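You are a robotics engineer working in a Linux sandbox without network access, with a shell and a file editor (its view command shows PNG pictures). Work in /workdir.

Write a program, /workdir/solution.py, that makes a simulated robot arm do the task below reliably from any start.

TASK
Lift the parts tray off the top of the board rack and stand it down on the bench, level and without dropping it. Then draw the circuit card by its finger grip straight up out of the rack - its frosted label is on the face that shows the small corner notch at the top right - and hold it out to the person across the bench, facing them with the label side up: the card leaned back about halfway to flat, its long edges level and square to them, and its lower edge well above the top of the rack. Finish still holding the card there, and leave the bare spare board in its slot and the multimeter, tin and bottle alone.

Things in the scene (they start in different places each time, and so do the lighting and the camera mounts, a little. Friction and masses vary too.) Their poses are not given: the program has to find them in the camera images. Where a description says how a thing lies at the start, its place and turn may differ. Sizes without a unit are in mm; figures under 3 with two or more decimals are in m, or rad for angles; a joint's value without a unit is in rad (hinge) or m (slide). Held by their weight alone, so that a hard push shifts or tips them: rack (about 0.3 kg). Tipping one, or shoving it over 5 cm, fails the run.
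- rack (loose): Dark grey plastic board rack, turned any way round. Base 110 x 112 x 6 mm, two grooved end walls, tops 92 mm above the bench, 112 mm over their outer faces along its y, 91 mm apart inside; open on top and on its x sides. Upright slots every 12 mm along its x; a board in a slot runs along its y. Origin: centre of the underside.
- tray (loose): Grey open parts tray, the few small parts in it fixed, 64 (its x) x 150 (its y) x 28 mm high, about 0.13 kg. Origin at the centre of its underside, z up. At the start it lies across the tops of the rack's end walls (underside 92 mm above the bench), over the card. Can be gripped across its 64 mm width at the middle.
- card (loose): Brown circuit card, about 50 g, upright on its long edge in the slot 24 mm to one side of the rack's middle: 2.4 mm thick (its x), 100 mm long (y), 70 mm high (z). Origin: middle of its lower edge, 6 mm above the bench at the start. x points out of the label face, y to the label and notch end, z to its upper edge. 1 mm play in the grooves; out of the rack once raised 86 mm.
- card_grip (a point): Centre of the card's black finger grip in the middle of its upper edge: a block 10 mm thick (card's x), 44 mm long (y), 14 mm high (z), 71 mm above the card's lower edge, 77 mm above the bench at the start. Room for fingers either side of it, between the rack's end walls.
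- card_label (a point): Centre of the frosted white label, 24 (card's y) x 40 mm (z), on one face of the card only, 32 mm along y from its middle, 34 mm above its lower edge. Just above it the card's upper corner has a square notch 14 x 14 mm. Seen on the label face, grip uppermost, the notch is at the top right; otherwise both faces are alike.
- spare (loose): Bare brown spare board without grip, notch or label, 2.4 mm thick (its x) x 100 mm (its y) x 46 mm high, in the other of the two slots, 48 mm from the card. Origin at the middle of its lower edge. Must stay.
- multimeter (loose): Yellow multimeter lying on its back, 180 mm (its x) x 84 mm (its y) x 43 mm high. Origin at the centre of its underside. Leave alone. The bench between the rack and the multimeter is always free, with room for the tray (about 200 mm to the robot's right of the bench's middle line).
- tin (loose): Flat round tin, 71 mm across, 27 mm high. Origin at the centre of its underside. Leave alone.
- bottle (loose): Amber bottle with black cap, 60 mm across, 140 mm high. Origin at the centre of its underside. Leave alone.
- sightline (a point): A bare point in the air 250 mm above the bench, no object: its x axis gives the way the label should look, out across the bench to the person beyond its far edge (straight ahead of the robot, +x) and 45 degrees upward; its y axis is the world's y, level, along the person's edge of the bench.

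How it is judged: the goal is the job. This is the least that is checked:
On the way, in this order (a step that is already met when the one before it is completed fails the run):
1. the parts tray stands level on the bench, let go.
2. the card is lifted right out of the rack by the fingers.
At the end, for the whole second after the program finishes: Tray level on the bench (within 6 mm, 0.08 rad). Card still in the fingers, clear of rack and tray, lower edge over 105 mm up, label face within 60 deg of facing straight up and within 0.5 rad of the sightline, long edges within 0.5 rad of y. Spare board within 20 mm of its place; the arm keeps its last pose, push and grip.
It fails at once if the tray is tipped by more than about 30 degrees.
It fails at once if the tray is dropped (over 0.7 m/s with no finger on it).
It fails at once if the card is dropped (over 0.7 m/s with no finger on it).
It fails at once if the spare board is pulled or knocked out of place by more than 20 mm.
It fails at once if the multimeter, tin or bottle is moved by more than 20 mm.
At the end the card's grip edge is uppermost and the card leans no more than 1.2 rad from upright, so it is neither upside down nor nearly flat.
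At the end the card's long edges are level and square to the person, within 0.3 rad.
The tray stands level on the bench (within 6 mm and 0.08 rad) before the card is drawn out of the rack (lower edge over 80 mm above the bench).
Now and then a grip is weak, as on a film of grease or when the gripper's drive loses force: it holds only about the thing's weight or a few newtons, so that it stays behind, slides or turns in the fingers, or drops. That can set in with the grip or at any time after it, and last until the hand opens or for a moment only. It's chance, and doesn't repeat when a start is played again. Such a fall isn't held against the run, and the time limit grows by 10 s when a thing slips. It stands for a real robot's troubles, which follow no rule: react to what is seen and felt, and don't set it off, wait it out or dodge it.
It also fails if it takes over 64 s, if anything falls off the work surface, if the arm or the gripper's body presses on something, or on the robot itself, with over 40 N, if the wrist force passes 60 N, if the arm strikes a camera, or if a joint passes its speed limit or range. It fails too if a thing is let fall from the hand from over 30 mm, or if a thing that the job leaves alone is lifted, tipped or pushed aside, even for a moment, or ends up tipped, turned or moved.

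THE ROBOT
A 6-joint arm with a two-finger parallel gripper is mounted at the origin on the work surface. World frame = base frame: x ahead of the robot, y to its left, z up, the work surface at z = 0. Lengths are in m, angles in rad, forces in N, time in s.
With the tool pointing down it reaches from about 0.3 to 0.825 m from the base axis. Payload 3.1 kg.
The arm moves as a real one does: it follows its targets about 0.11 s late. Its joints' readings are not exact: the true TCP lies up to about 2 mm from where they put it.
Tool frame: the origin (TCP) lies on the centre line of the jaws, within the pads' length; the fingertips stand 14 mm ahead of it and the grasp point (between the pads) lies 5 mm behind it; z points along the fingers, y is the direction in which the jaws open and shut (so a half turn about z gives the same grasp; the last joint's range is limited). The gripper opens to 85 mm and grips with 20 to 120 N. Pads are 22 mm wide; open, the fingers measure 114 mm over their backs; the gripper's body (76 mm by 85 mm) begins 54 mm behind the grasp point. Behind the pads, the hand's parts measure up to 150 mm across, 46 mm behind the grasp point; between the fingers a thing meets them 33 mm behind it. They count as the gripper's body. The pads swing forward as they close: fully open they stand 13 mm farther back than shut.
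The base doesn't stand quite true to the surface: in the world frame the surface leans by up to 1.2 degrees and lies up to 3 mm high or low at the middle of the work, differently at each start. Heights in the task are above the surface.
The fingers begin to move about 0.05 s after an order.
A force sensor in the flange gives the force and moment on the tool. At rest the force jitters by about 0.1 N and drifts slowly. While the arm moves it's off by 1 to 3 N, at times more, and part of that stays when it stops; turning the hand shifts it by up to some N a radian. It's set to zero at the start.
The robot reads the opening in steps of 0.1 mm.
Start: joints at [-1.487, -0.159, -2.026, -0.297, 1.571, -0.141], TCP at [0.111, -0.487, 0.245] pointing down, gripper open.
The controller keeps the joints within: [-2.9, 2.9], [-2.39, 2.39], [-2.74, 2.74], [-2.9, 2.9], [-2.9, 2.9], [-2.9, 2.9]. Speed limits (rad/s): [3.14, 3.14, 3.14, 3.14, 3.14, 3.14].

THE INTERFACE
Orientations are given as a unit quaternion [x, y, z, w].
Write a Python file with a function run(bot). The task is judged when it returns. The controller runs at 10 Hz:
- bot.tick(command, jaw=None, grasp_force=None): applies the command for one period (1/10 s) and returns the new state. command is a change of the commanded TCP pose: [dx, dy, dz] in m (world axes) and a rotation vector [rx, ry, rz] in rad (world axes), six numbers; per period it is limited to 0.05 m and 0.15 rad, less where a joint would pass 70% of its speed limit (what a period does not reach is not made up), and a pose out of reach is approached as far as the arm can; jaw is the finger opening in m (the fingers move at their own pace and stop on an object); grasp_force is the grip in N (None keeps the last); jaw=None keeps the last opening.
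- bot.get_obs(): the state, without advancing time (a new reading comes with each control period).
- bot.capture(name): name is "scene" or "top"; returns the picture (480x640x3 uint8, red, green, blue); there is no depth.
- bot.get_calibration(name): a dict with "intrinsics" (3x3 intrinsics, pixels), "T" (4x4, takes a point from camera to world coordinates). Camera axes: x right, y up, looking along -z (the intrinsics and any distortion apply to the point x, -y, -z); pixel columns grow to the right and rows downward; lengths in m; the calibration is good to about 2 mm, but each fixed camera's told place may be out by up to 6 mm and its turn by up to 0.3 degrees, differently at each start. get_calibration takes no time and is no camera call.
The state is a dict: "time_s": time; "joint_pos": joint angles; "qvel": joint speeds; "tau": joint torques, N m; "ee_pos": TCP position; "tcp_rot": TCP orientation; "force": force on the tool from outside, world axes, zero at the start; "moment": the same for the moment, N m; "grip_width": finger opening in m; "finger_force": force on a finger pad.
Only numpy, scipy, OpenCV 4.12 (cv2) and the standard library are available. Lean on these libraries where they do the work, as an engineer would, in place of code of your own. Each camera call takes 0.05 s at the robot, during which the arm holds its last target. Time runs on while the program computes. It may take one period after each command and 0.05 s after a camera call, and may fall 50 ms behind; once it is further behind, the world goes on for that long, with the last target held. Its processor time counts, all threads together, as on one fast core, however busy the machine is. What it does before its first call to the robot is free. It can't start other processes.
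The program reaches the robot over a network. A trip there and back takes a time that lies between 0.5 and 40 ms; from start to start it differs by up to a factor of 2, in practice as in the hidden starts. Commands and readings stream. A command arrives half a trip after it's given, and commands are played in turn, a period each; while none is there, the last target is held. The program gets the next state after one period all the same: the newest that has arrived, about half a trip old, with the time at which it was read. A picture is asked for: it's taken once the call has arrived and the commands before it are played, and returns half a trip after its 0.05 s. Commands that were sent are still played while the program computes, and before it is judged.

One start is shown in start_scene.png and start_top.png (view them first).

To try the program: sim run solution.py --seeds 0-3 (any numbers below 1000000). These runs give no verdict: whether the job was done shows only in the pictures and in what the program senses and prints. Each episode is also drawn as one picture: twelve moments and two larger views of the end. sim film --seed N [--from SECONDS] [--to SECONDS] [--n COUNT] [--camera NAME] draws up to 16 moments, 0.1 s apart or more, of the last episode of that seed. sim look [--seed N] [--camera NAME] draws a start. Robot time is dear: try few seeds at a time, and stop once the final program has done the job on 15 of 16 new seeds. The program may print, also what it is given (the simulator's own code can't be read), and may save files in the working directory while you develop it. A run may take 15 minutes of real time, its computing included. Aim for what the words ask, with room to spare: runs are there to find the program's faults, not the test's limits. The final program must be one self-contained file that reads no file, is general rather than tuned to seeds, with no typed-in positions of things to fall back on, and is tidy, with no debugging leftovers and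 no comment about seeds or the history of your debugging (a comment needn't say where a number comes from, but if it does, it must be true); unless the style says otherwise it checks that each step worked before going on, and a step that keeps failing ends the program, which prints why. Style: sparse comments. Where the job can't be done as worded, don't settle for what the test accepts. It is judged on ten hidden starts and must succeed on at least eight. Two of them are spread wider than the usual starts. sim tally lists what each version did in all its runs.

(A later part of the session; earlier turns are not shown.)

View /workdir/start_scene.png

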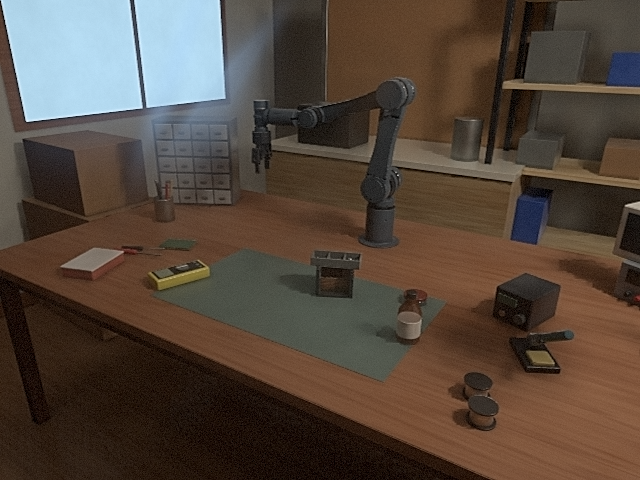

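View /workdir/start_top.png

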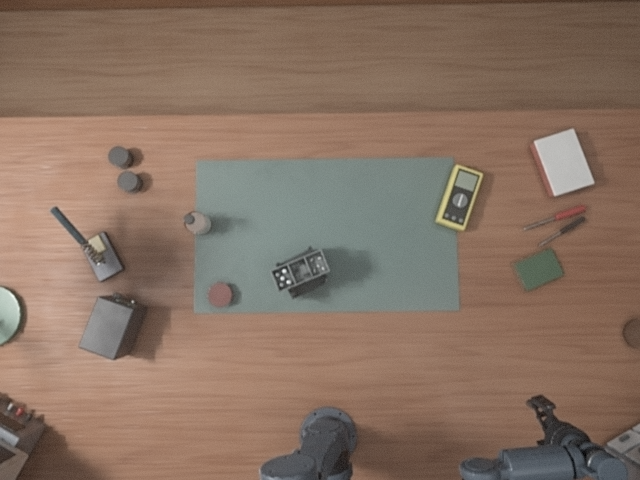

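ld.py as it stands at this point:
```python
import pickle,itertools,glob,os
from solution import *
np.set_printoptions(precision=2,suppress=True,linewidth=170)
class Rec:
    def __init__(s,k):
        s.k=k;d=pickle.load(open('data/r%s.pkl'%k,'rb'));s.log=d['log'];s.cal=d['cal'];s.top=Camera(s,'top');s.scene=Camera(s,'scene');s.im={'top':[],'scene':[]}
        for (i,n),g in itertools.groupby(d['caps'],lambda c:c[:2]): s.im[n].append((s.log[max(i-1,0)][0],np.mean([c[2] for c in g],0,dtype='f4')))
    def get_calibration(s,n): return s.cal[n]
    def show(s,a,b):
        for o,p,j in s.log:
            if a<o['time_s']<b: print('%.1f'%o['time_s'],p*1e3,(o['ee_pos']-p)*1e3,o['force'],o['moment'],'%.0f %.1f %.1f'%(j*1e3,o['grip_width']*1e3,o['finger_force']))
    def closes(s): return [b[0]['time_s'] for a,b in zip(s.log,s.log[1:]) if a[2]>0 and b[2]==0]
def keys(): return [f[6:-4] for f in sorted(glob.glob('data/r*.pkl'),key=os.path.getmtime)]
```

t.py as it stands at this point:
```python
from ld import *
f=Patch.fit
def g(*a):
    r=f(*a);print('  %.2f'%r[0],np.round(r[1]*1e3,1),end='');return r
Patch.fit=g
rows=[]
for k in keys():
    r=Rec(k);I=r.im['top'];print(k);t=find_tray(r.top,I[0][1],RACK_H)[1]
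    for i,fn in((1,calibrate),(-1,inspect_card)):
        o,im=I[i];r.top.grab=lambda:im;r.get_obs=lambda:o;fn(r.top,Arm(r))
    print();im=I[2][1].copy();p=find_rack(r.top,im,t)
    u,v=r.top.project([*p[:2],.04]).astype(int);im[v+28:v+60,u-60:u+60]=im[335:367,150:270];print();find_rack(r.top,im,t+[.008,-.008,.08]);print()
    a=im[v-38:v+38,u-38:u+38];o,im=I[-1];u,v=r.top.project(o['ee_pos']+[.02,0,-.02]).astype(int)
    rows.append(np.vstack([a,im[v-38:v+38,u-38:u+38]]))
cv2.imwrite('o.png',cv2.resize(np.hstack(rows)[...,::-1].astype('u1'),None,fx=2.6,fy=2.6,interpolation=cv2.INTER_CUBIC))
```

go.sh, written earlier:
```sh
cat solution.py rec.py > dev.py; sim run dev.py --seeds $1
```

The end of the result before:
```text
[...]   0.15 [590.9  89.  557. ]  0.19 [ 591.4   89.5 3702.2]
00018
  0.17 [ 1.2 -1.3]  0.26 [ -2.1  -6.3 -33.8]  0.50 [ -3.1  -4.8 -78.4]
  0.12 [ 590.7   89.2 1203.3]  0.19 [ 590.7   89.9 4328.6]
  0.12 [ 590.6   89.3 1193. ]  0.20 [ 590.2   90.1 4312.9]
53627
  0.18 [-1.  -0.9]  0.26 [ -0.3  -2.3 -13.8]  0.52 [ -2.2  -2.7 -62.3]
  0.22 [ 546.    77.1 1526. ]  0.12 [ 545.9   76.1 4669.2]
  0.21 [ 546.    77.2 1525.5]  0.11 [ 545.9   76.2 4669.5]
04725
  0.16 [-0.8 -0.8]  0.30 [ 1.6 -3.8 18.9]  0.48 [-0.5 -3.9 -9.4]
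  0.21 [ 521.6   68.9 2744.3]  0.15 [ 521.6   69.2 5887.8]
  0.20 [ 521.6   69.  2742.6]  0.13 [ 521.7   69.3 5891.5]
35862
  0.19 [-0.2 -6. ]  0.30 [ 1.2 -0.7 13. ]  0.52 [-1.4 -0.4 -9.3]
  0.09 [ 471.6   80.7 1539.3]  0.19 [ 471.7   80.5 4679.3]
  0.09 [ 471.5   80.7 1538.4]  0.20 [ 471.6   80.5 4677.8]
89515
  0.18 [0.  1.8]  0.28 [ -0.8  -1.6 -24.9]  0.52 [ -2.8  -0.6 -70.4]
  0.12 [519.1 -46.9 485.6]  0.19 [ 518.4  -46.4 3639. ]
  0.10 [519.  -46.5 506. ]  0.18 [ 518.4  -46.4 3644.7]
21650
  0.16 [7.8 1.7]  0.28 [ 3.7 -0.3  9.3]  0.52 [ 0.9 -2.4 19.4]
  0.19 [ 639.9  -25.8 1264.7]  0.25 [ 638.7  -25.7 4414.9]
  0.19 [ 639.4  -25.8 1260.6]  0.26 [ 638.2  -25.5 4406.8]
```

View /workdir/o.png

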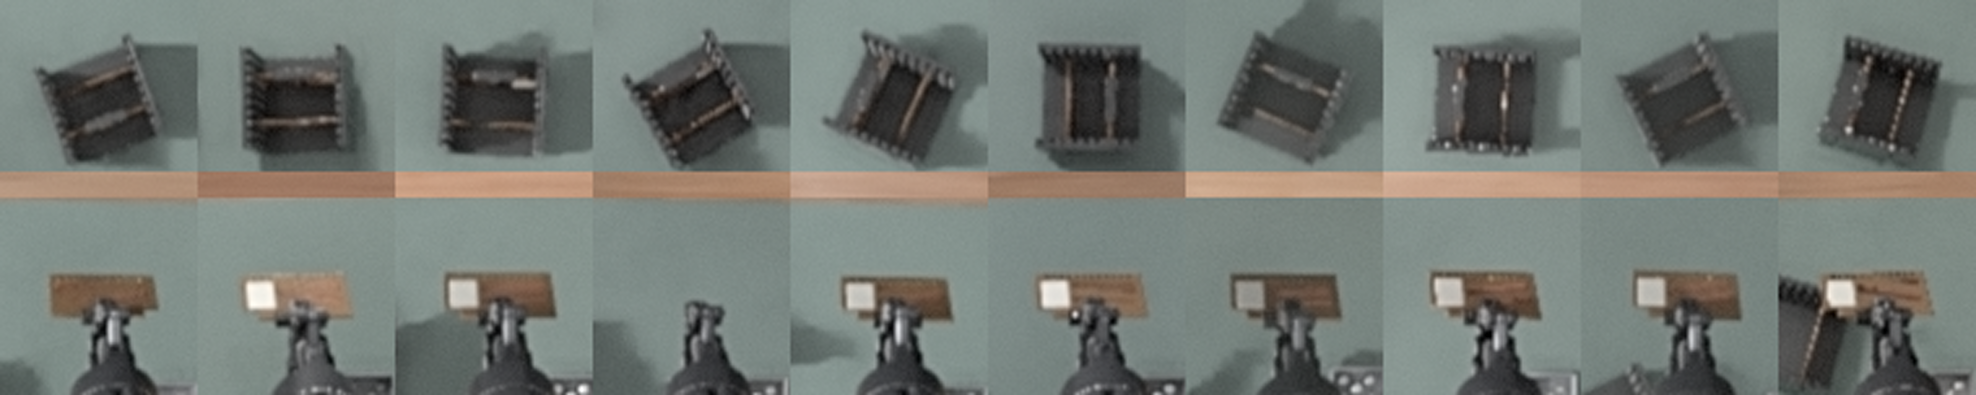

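```bash
cd /workdir; cat > f1.py <<'E'
_firm=Arm.firm;_done=set()
def _f(s,w):
    if w not in _done and s.pose[2]>(.125 if w>.03 else .14): _done.add(w);return False
    return _firm(s,w)
Arm.firm=_f
E
cat > f2.py <<'E'
_fr,_ic,_done=find_rack,inspect_card,set()
def find_rack(*a): return _fr(*a)+[0,0,np.pi]
def inspect_card(*a):
    r=_ic(*a)
    if not _done: _done.add(1);return r[0],r[1],.3
    return r
E
cat solution.py rec.py f1.py > d1.py; cat solution.py rec.py f2.py > d2.py; sim run d1.py --seeds 11; sim run d2.py --seeds 12-13
```

```text
seed 11: ran (51.33 s, 1.21 s of it while the program computed)
  peaks (forces smoothed over 0.04 s; joint_speed as a share of its limit): {'wrist_N': 11.86, 'joint_speed': 0.58}
  printed:
      tray 1.531 [0.4703 0.0122 0.1785]
      fit 0.13 [-0.0054 -0.0014]
      spot [ 0.52 -0.2 ]
      lower False t=7.8 z=0.1063
      lower False t=10.0 z=0.1137
      lift False t=10.4 z=0.1077
      tray 1.677 [0.4757 0.0134 0.1782]
    The tray is still on the rack.
      lower False t=16.2 z=0.1064
      lift True t=18.2 z=0.1336
      lower True t=22.3 z=0.0174
      tray 0.188 [ 0.5091 -0.1851  1.5583]
      tray 1.068 [ 0.5205 -0.2     1.5605]
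      spot [ 0.736 -0.16 ]
      fit 0.176 [0.4734 0.0058 0.16  ]
      fit 0.09 [0.4736 0.0058 3.2947]
      lower False t=29.4 z=0.0743
      lower False t=33.4 z=0.0797
      lift False t=33.8 z=0.0753
    The card is not in the fingers.
      fit 0.085 [0.4734 0.0054 3.2978]
      fit 0.172 [0.4732 0.0055 6.445 ]
      lower False t=39.7 z=0.0743
      lift True t=42.9 z=0.1987
      fit 0.438 [0.0032 0.0022 0.0244]
      fit 0.223 [ 0.0015  0.0026 -0.0044]
    No label on this face; turning the card round.
      fit 0.288 [-0.0006  0.0005 -0.012 ]
      fit 0.51 [-0.0036  0.0003 -0.0313]
    The tray is on the bench and the card is held out label up.
    rec 06432
seed 11 drawn, picture: /workdir/pics/film_18_11.png
1 run
seed 12: ran (50.81 s, 0.99 s of it while the program computed)
  peaks (forces smoothed over 0.04 s; joint_speed as a share of its limit): {'wrist_N': 14.22, 'joint_speed': 0.69}
  printed:
      tray 1.572 [0.4319 0.0914 1.1913]
      fit 0.196 [-0.0005  0.0038]
      spot [ 0.52 -0.2 ]
      lower False t=7.1 z=0.1061
      lift True t=9.5 z=0.1338
      lower True t=13.3 z=0.0196
      tray -0.014 [ 0.6142 -0.411   1.5954]
      tray 1.154 [ 0.519  -0.2006  1.5637]
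      spot [ 0.732 -0.16 ]
      fit 0.129 [0.4317 0.0845 1.1895]
      fit 0.208 [0.4309 0.0843 4.333 ]
      lower False t=20.4 z=0.0741
    The card is not in the fingers.
      fit 0.207 [0.4309 0.0842 4.3339]
      fit 0.134 [0.4318 0.0846 7.4833]
      lower False t=29.1 z=0.0741
      lift True t=32.3 z=0.1989
      fit 0.466 [ 0.0013 -0.0029  0.0039]
      fit 0.198 [-0.0003 -0.0031 -0.0197]
    The card has shifted in the fingers.
      lower True t=39.2 z=0.0755
      lower False t=39.7 z=0.0718
      fit 0.46 [-0.0002 -0.0084 -0.0192]
      fit 0.173 [-0.0023 -0.0087 -0.032 ]
    No label on this face; turning the card round.
      fit 0.255 [ 0.0016 -0.0078  0.0094]
      fit 0.507 [-0.0021 -0.0077  0.0004]
    The tray is on the bench and the card is held out label up.
    rec 52455
seed 13: ran (46.55 s, 0.96 s of it while the program computed)
  peaks (forces smoothed over 0.04 s; joint_speed as a share of its limit): {'wrist_N': 8.29, 'joint_speed': 0.63}
  printed:
      tray 1.322 [0.5929 0.0521 1.6514]
      fit 0.183 [0.0095 0.004 ]
      spot [ 0.52 -0.2 ]
      lower False t=6.8 z=0.1060
      lift True t=8.8 z=0.1339
      lower True t=12.7 z=0.0122
      tray 0.075 [ 0.5378 -0.3952 -0.0195]
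      tray 0.866 [ 0.5209 -0.1997  1.5696]
      spot [ 0.736 -0.16 ]
      fit 0.145 [0.5789 0.0482 1.6423]
      fit 0.213 [0.5785 0.0486 4.7808]
      lower False t=19.7 z=0.0741
    The card is not in the fingers.
      fit 0.212 [0.5784 0.0485 4.7774]
      fit 0.142 [0.5788 0.0482 7.9252]
      lower False t=28.3 z=0.0740
      lift True t=31.7 z=0.1989
      fit 0.268 [-0.0014 -0.0024 -0.0098]
      fit 0.535 [-0.0036 -0.0025 -0.0603]
    The card has shifted in the fingers.
      lower True t=39.3 z=0.0659
      lower False t=39.8 z=0.0632
      fit 0.261 [-0.     -0.005  -0.0147]
      fit 0.526 [-0.0027 -0.0054 -0.0552]
    The tray is on the bench and the card is held out label up.
    rec 44653
seed 12 drawn, picture: /workdir/pics/film_20_12.png
seed 13 drawn, picture: /workdir/pics/film_20_13.png
2 run
```

```bash
cd /workdir; sim run solution.py --seeds 100-107
```

View /workdir/pics/film_20_12.png

```text
seed 100: ran (31.88 s, 0.93 s of it while the program computed)
  peaks (forces smoothed over 0.04 s; joint_speed as a share of its limit): {'wrist_N': 12.24, 'joint_speed': 0.55}
  printed:
    No label on this face; turning the card round.
    The tray is on the bench and the card is held out label up.
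seed 101: ran (28.0 s, 0.96 s of it while the program computed)
  peaks (forces smoothed over 0.04 s; joint_speed as a share of its limit): {'wrist_N': 4.9, 'joint_speed': 0.57}
  printed:
    The tray is on the bench and the card is held out label up.
seed 102: ran (39.58 s, 1.21 s of it while the program computed)
  peaks (forces smoothed over 0.04 s; joint_speed as a share of its limit): {'wrist_N': 17.58, 'joint_speed': 0.64}
  printed:
    The tray is still on the rack.
    No label on this face; turning the card round.
    The tray is on the bench and the card is held out label up.
seed 103: ran (31.34 s, 0.91 s of it while the program computed)
  peaks (forces smoothed over 0.04 s; joint_speed as a share of its limit): {'wrist_N': 10.24, 'joint_speed': 0.61}
  printed:
    No label on this face; turning the card round.
    The tray is on the bench and the card is held out label up.
seed 104: ran (33.29 s, 1.0 s of it while the program computed)
  peaks (forces smoothed over 0.04 s; joint_speed as a share of its limit): {'wrist_N': 19.03, 'joint_speed': 0.58}
  printed:
    No label on this face; turning the card round.
    The tray is on the bench and the card is held out label up.
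seed 105: ran (29.98 s, 0.96 s of it while the program computed)
  peaks (forces smoothed over 0.04 s; joint_speed as a share of its limit): {'wrist_N': 11.74, 'joint_speed': 0.62}
  printed:
    The tray is on the bench and the card is held out label up.
seed 106: ran (29.0 s, 0.97 s of it while the program computed)
  peaks (forces smoothed over 0.04 s; joint_speed as a share of its limit): {'wrist_N': 9.46, 'joint_speed': 0.58}
  printed:
    The tray is on the bench and the card is held out label up.
seed 107: ran (28.36 s, 0.92 s of it while the program computed)
  peaks (forces smoothed over 0.04 s; joint_speed as a share of its limit): {'wrist_N': 10.26, 'joint_speed': 0.6}
  printed:
    The tray is on the bench and the card is held out label up.
seed 100 drawn, picture: /workdir/pics/film_28_100.png
seed 101 drawn, picture: /workdir/pics/film_28_101.png
seed 102 drawn, picture: /workdir/pics/film_28_102.png
seed 103 drawn, picture: /workdir/pics/film_28_103.png
seed 104 drawn, picture: /workdir/pics/film_28_104.png
seed 105 drawn, picture: /workdir/pics/film_28_105.png
seed 106 drawn, picture: /workdir/pics/film_28_106.png
seed 107 drawn, picture: /workdir/pics/film_28_107.png
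8 run
```

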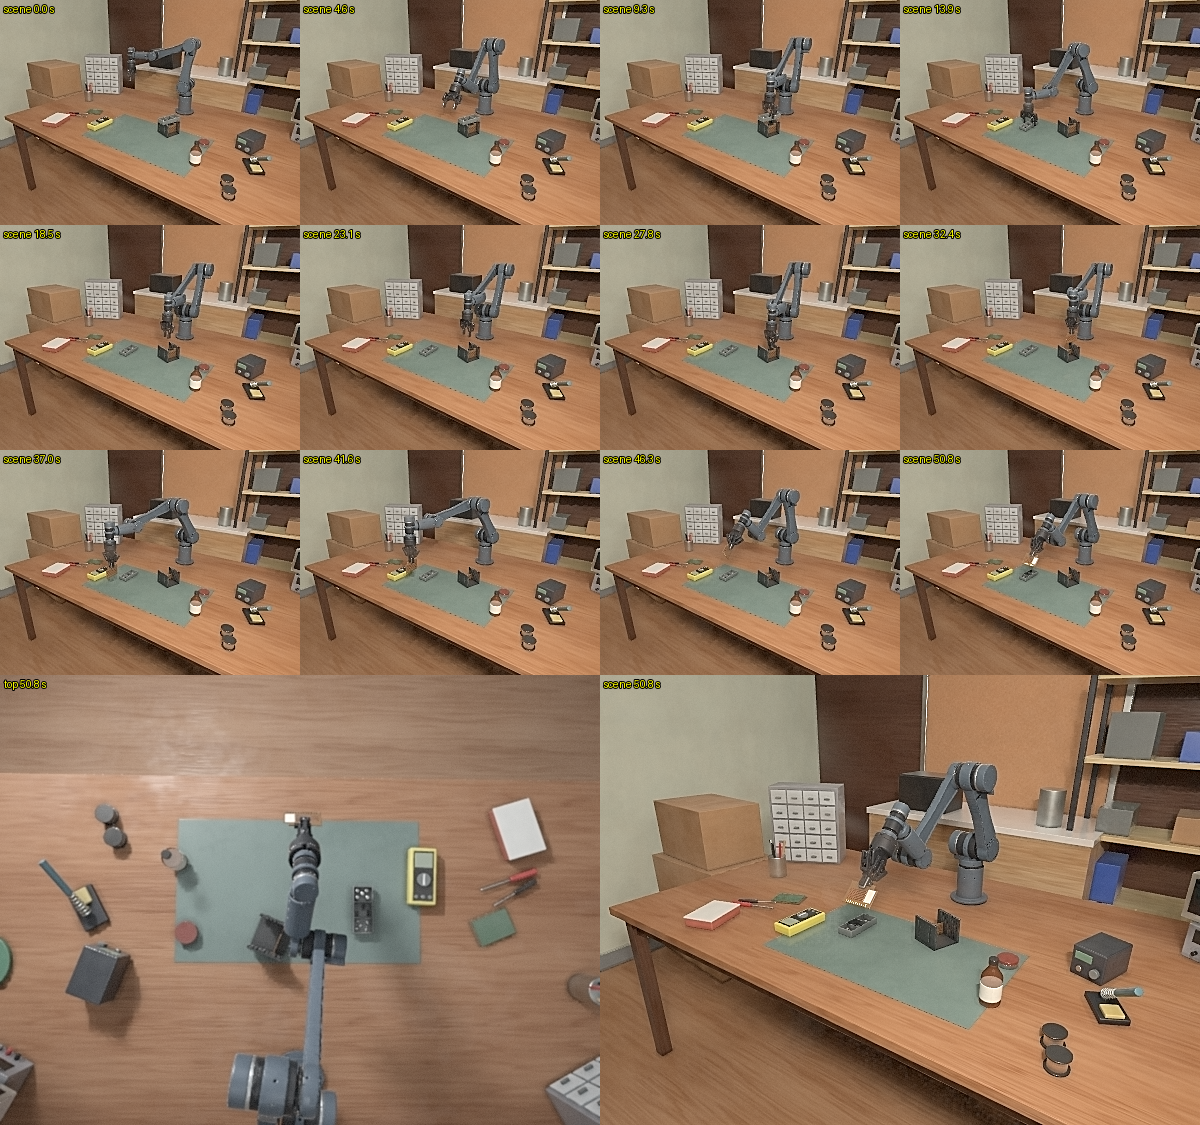

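```bash
cd /workdir; sim run solution.py --seeds 108-115 | grep -v drawn; python3 - <<'E'
import cv2,glob,numpy as np
t=[]
for s in range(100,116):
    i=cv2.imread(glob.glob('pics/film_*_%d.png'%s)[0]);a=np.vstack([i[795:975,150:470],i[835:1015,740:1060]]);cv2.putText(a,str(s),(3,15),0,.5,(255,255,255));t.append(a)
cv2.imwrite('o.png',cv2.resize(np.vstack([np.hstack(t[i:i+4]) for i in range(0,16,4)]),None,fx=1.25,fy=1.25))
E
sim film --seed 102 --from 7.5 --to 12 --n 12
```

View /workdir/o.png

```text
seed 108: ran (27.69 s, 0.95 s of it while the program computed)
  peaks (forces smoothed over 0.04 s; joint_speed as a share of its limit): {'wrist_N': 13.56, 'joint_speed': 0.61}
  printed:
    The tray is on the bench and the card is held out label up.
seed 109: ran (27.91 s, 0.97 s of it while the program computed)
  peaks (forces smoothed over 0.04 s; joint_speed as a share of its limit): {'wrist_N': 12.32, 'joint_speed': 0.62}
  printed:
    The tray is on the bench and the card is held out label up.
seed 110: ran (28.99 s, 0.96 s of it while the program computed)
  peaks (forces smoothed over 0.04 s; joint_speed as a share of its limit): {'wrist_N': 13.72, 'joint_speed': 0.58}
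  printed:
    The tray is on the bench and the card is held out label up.
seed 111: ran (27.05 s, 0.92 s of it while the program computed)
  peaks (forces smoothed over 0.04 s; joint_speed as a share of its limit): {'wrist_N': 14.33, 'joint_speed': 0.57}
  printed:
    The tray is on the bench and the card is held out label up.
seed 112: ran (32.87 s, 0.98 s of it while the program computed)
  peaks (forces smoothed over 0.04 s; joint_speed as a share of its limit): {'wrist_N': 13.62, 'joint_speed': 0.59}
  printed:
    No label on this face; turning the card round.
    The tray is on the bench and the card is held out label up.
seed 113: ran (26.92 s, 0.95 s of it while the program computed)
  peaks (forces smoothed over 0.04 s; joint_speed as a share of its limit): {'wrist_N': 5.9, 'joint_speed': 0.57}
  printed:
    The tray is on the bench and the card is held out label up.
seed 114: ran (27.18 s, 0.94 s of it while the program computed)
  peaks (forces smoothed over 0.04 s; joint_speed as a share of its limit): {'wrist_N': 10.87, 'joint_speed': 0.52}
  printed:
    The tray is on the bench and the card is held out label up.
seed 115: ran (33.22 s, 0.92 s of it while the program computed)
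  peaks (forces smoothed over 0.04 s; joint_speed as a share of its limit): {'wrist_N': 13.84, 'joint_speed': 0.67}
  printed:
    No label on this face; turning the card round.
    The tray is on the bench and the card is held out label up.
8 run
picture: /workdir/pics/part_0_102.png
```

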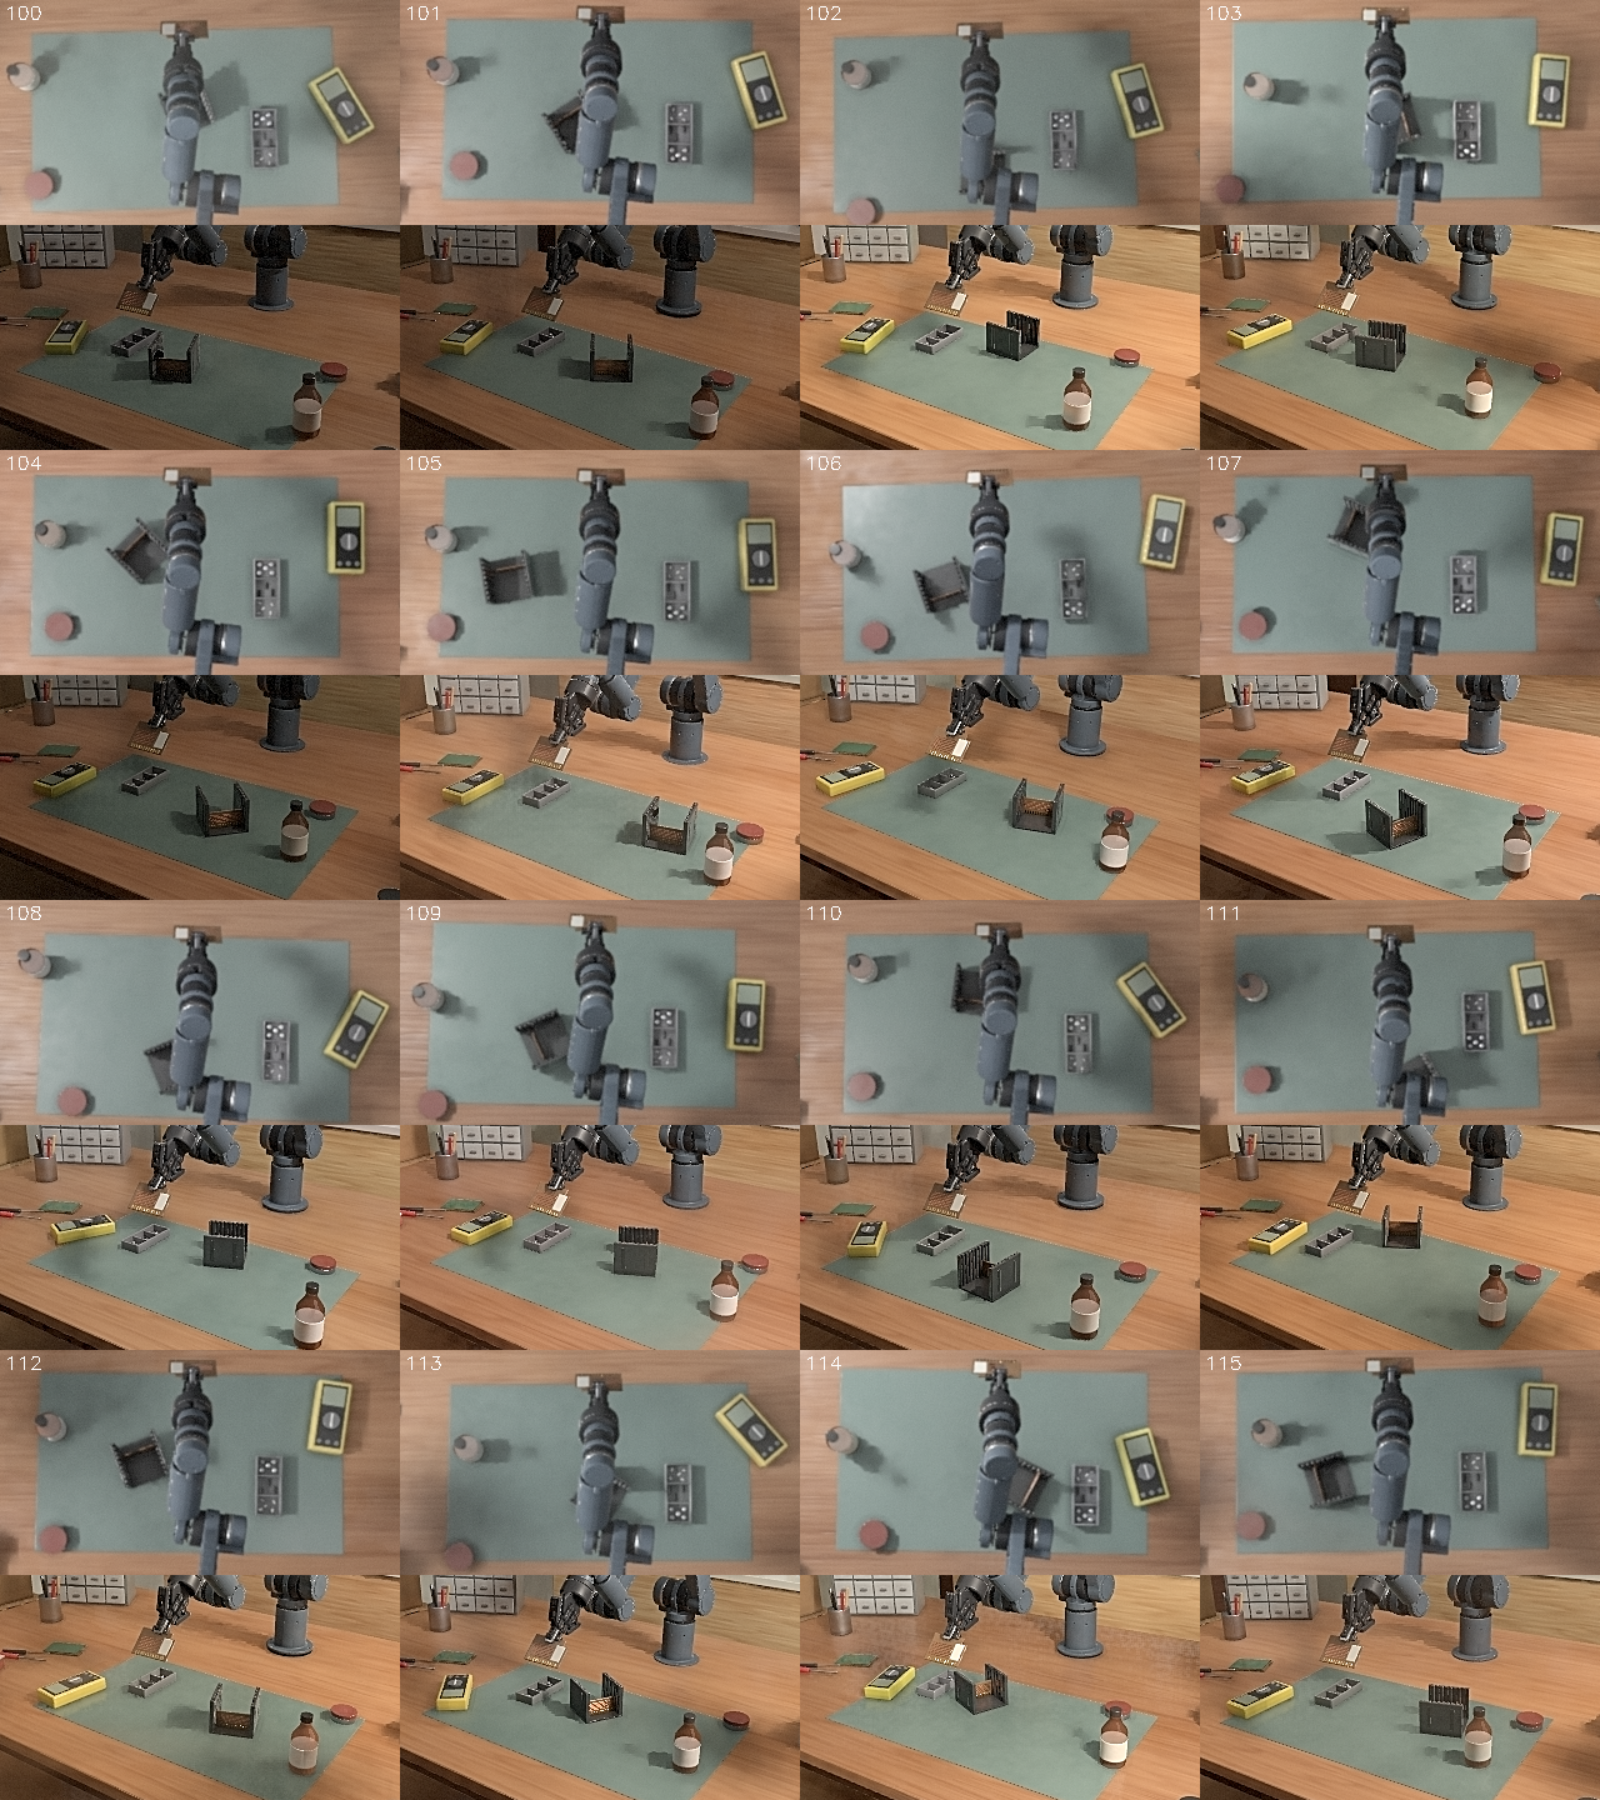

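View /workdir/pics/part_0_102.png

```bash
cd /workdir; sim tally; grep -n "print\|#\|open(\|^import\|^from" solution.py; wc -l solution.py; mkdir -p dev; mv cap.py v.py vis.py t.py ex.py fit.py rec.py go.sh ld.py ed.py dev.py d1.py d2.py f1.py f2.py o.png data dev/; ls
```

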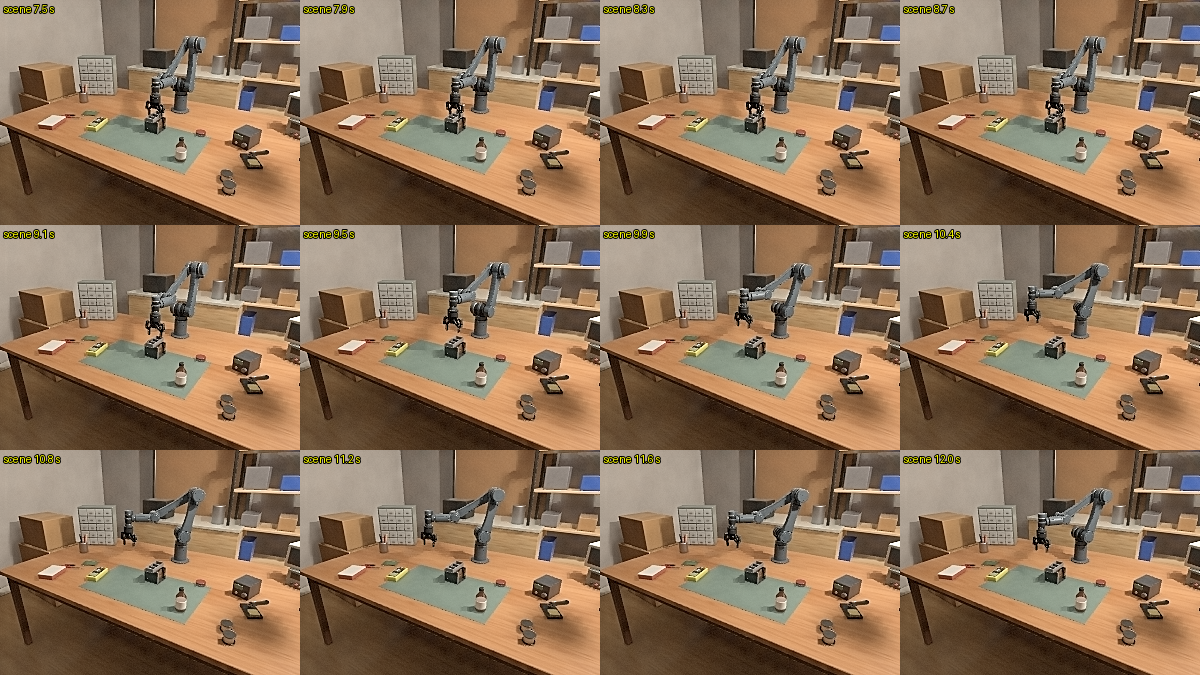

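```text
version 1, cap.py: 4 runs, on seeds 0-3; peak wrist force 1 N, highest fall 0 mm, largest shift of a thing to be left alone 0 mm
version 2, ex.py: 3 runs, on seeds 4-6; peak wrist force 23 N, highest fall 0 mm, largest shift of a thing to be left alone 0 mm
version 3, dev.py: 4 runs, on seeds 0-3; peak wrist force 7 N, highest fall 0 mm, largest shift of a thing to be left alone 3 mm
version 4, dev.py: 6 runs, on seeds 5-10; peak wrist force 17 N, highest fall 0 mm, largest shift of a thing to be left alone 1 mm
version 5, d1.py: 1 runs, on seeds 11; peak wrist force 12 N, highest fall 0 mm, largest shift of a thing to be left alone 1 mm
version 6, d2.py: 2 runs, on seeds 12-13; peak wrist force 14 N, highest fall 0 mm, largest shift of a thing to be left alone 0 mm
version 7, solution.py as it stands: 16 runs, on seeds 100-115; peak wrist force 19 N, highest fall 0 mm, largest shift of a thing to be left alone 3 mm
2:import collections
3:import itertools
5:import cv2
6:import numpy as np
7:from scipy import ndimage, optimize
8:from scipy.spatial.transform import Rotation
17:TRAY_HOLD = 0.015  # TCP above the tray's underside
20:CARD_HOLD = 0.069  # TCP above the card's lower edge
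46:# ---------------------------------------------------------------- vision
52:# Models are coloured boxes (mm) in drawing order.
249:# ---------------------------------------------------------------- motion
328:# ---------------------------------------------------------------- the job
336:    print("The fingers were not seen clearly; using the camera's told place.")
352:    # Ending on a short rise takes up the joints' friction, so that the lift starts straight.
381:    # A tray that has slid or turned in the fingers meets the bench sooner.
402:            print("The tray is still on the rack.")
432:            print("The card has shifted in the fingers.")
439:            print("No label on this face; turning the card round.")
458:        print("The card is not in the fingers.")
476:        print(f"Stopped: {reason}.")
479:    print(f"The tray is on the bench and the card is held out label up{grip}.")
479 solution.py
dev
pics
solution.py
start_scene.png
start_top.png
```

```bash
cd /workdir/dev; cat > t.py <<'E'
import sys;sys.path.insert(0,'..');sys.dont_write_bytecode=True
from ld import *
rows=[]
for k in ['19536','49823','97112','21929']:
    r=Rec(k);I=r.im['top'];a,b,c=[np.log(I[i][1].mean(-1)+10)[150:330,160:500] for i in(0,2,-1)]
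    rows.append(np.hstack([128+250*(x-np.median(x)) for x in(b-a,c-b)]))
    for t in r.closes():
        L=[(o['ee_pos']-p)[:2]*1e3 for o,p,j in r.log if t<o['time_s']<t+1.1];print(k,t,np.ptp(L,axis=0))
cv2.imwrite('o.png',cv2.resize(np.vstack(rows).clip(0,255).astype('u1'),None,fx=2.3,fy=2.3))
E
python3 t.py
```

View /workdir/dev/o.png

```text
19536 8.075 [0.92 0.05]
19536 21.5 [0.61 0.06]
49823 8.5583 [1.1  0.32]
49823 22.3583 [0.61 0.19]
97112 7.6667 [0.91 0.11]
97112 21.1167 [0.74 0.4 ]
21929 7.8417 [0.9 0.2]
21929 20.75 [0.49 0.18]
```

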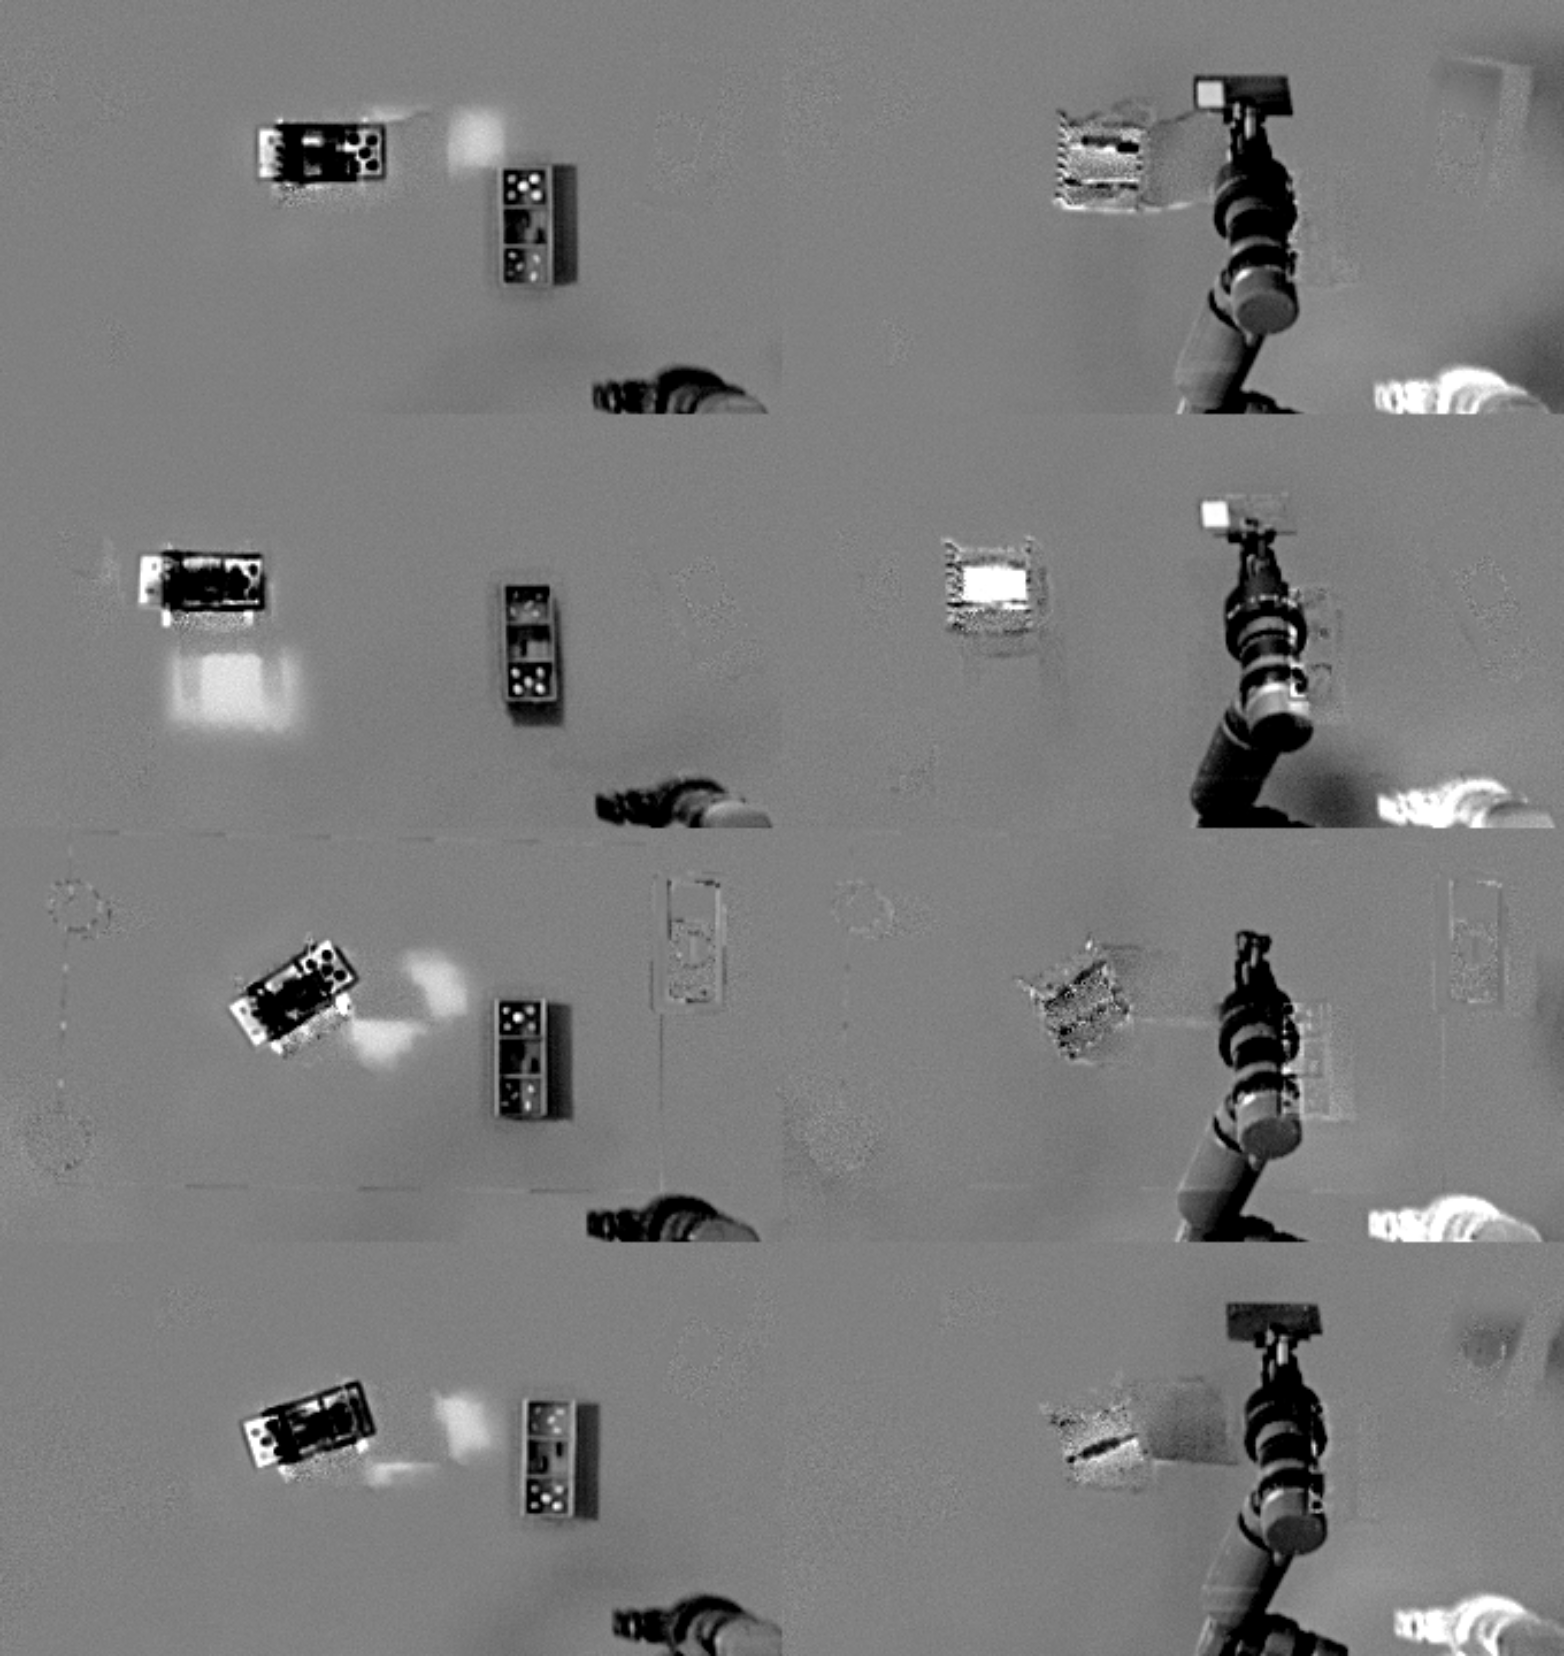

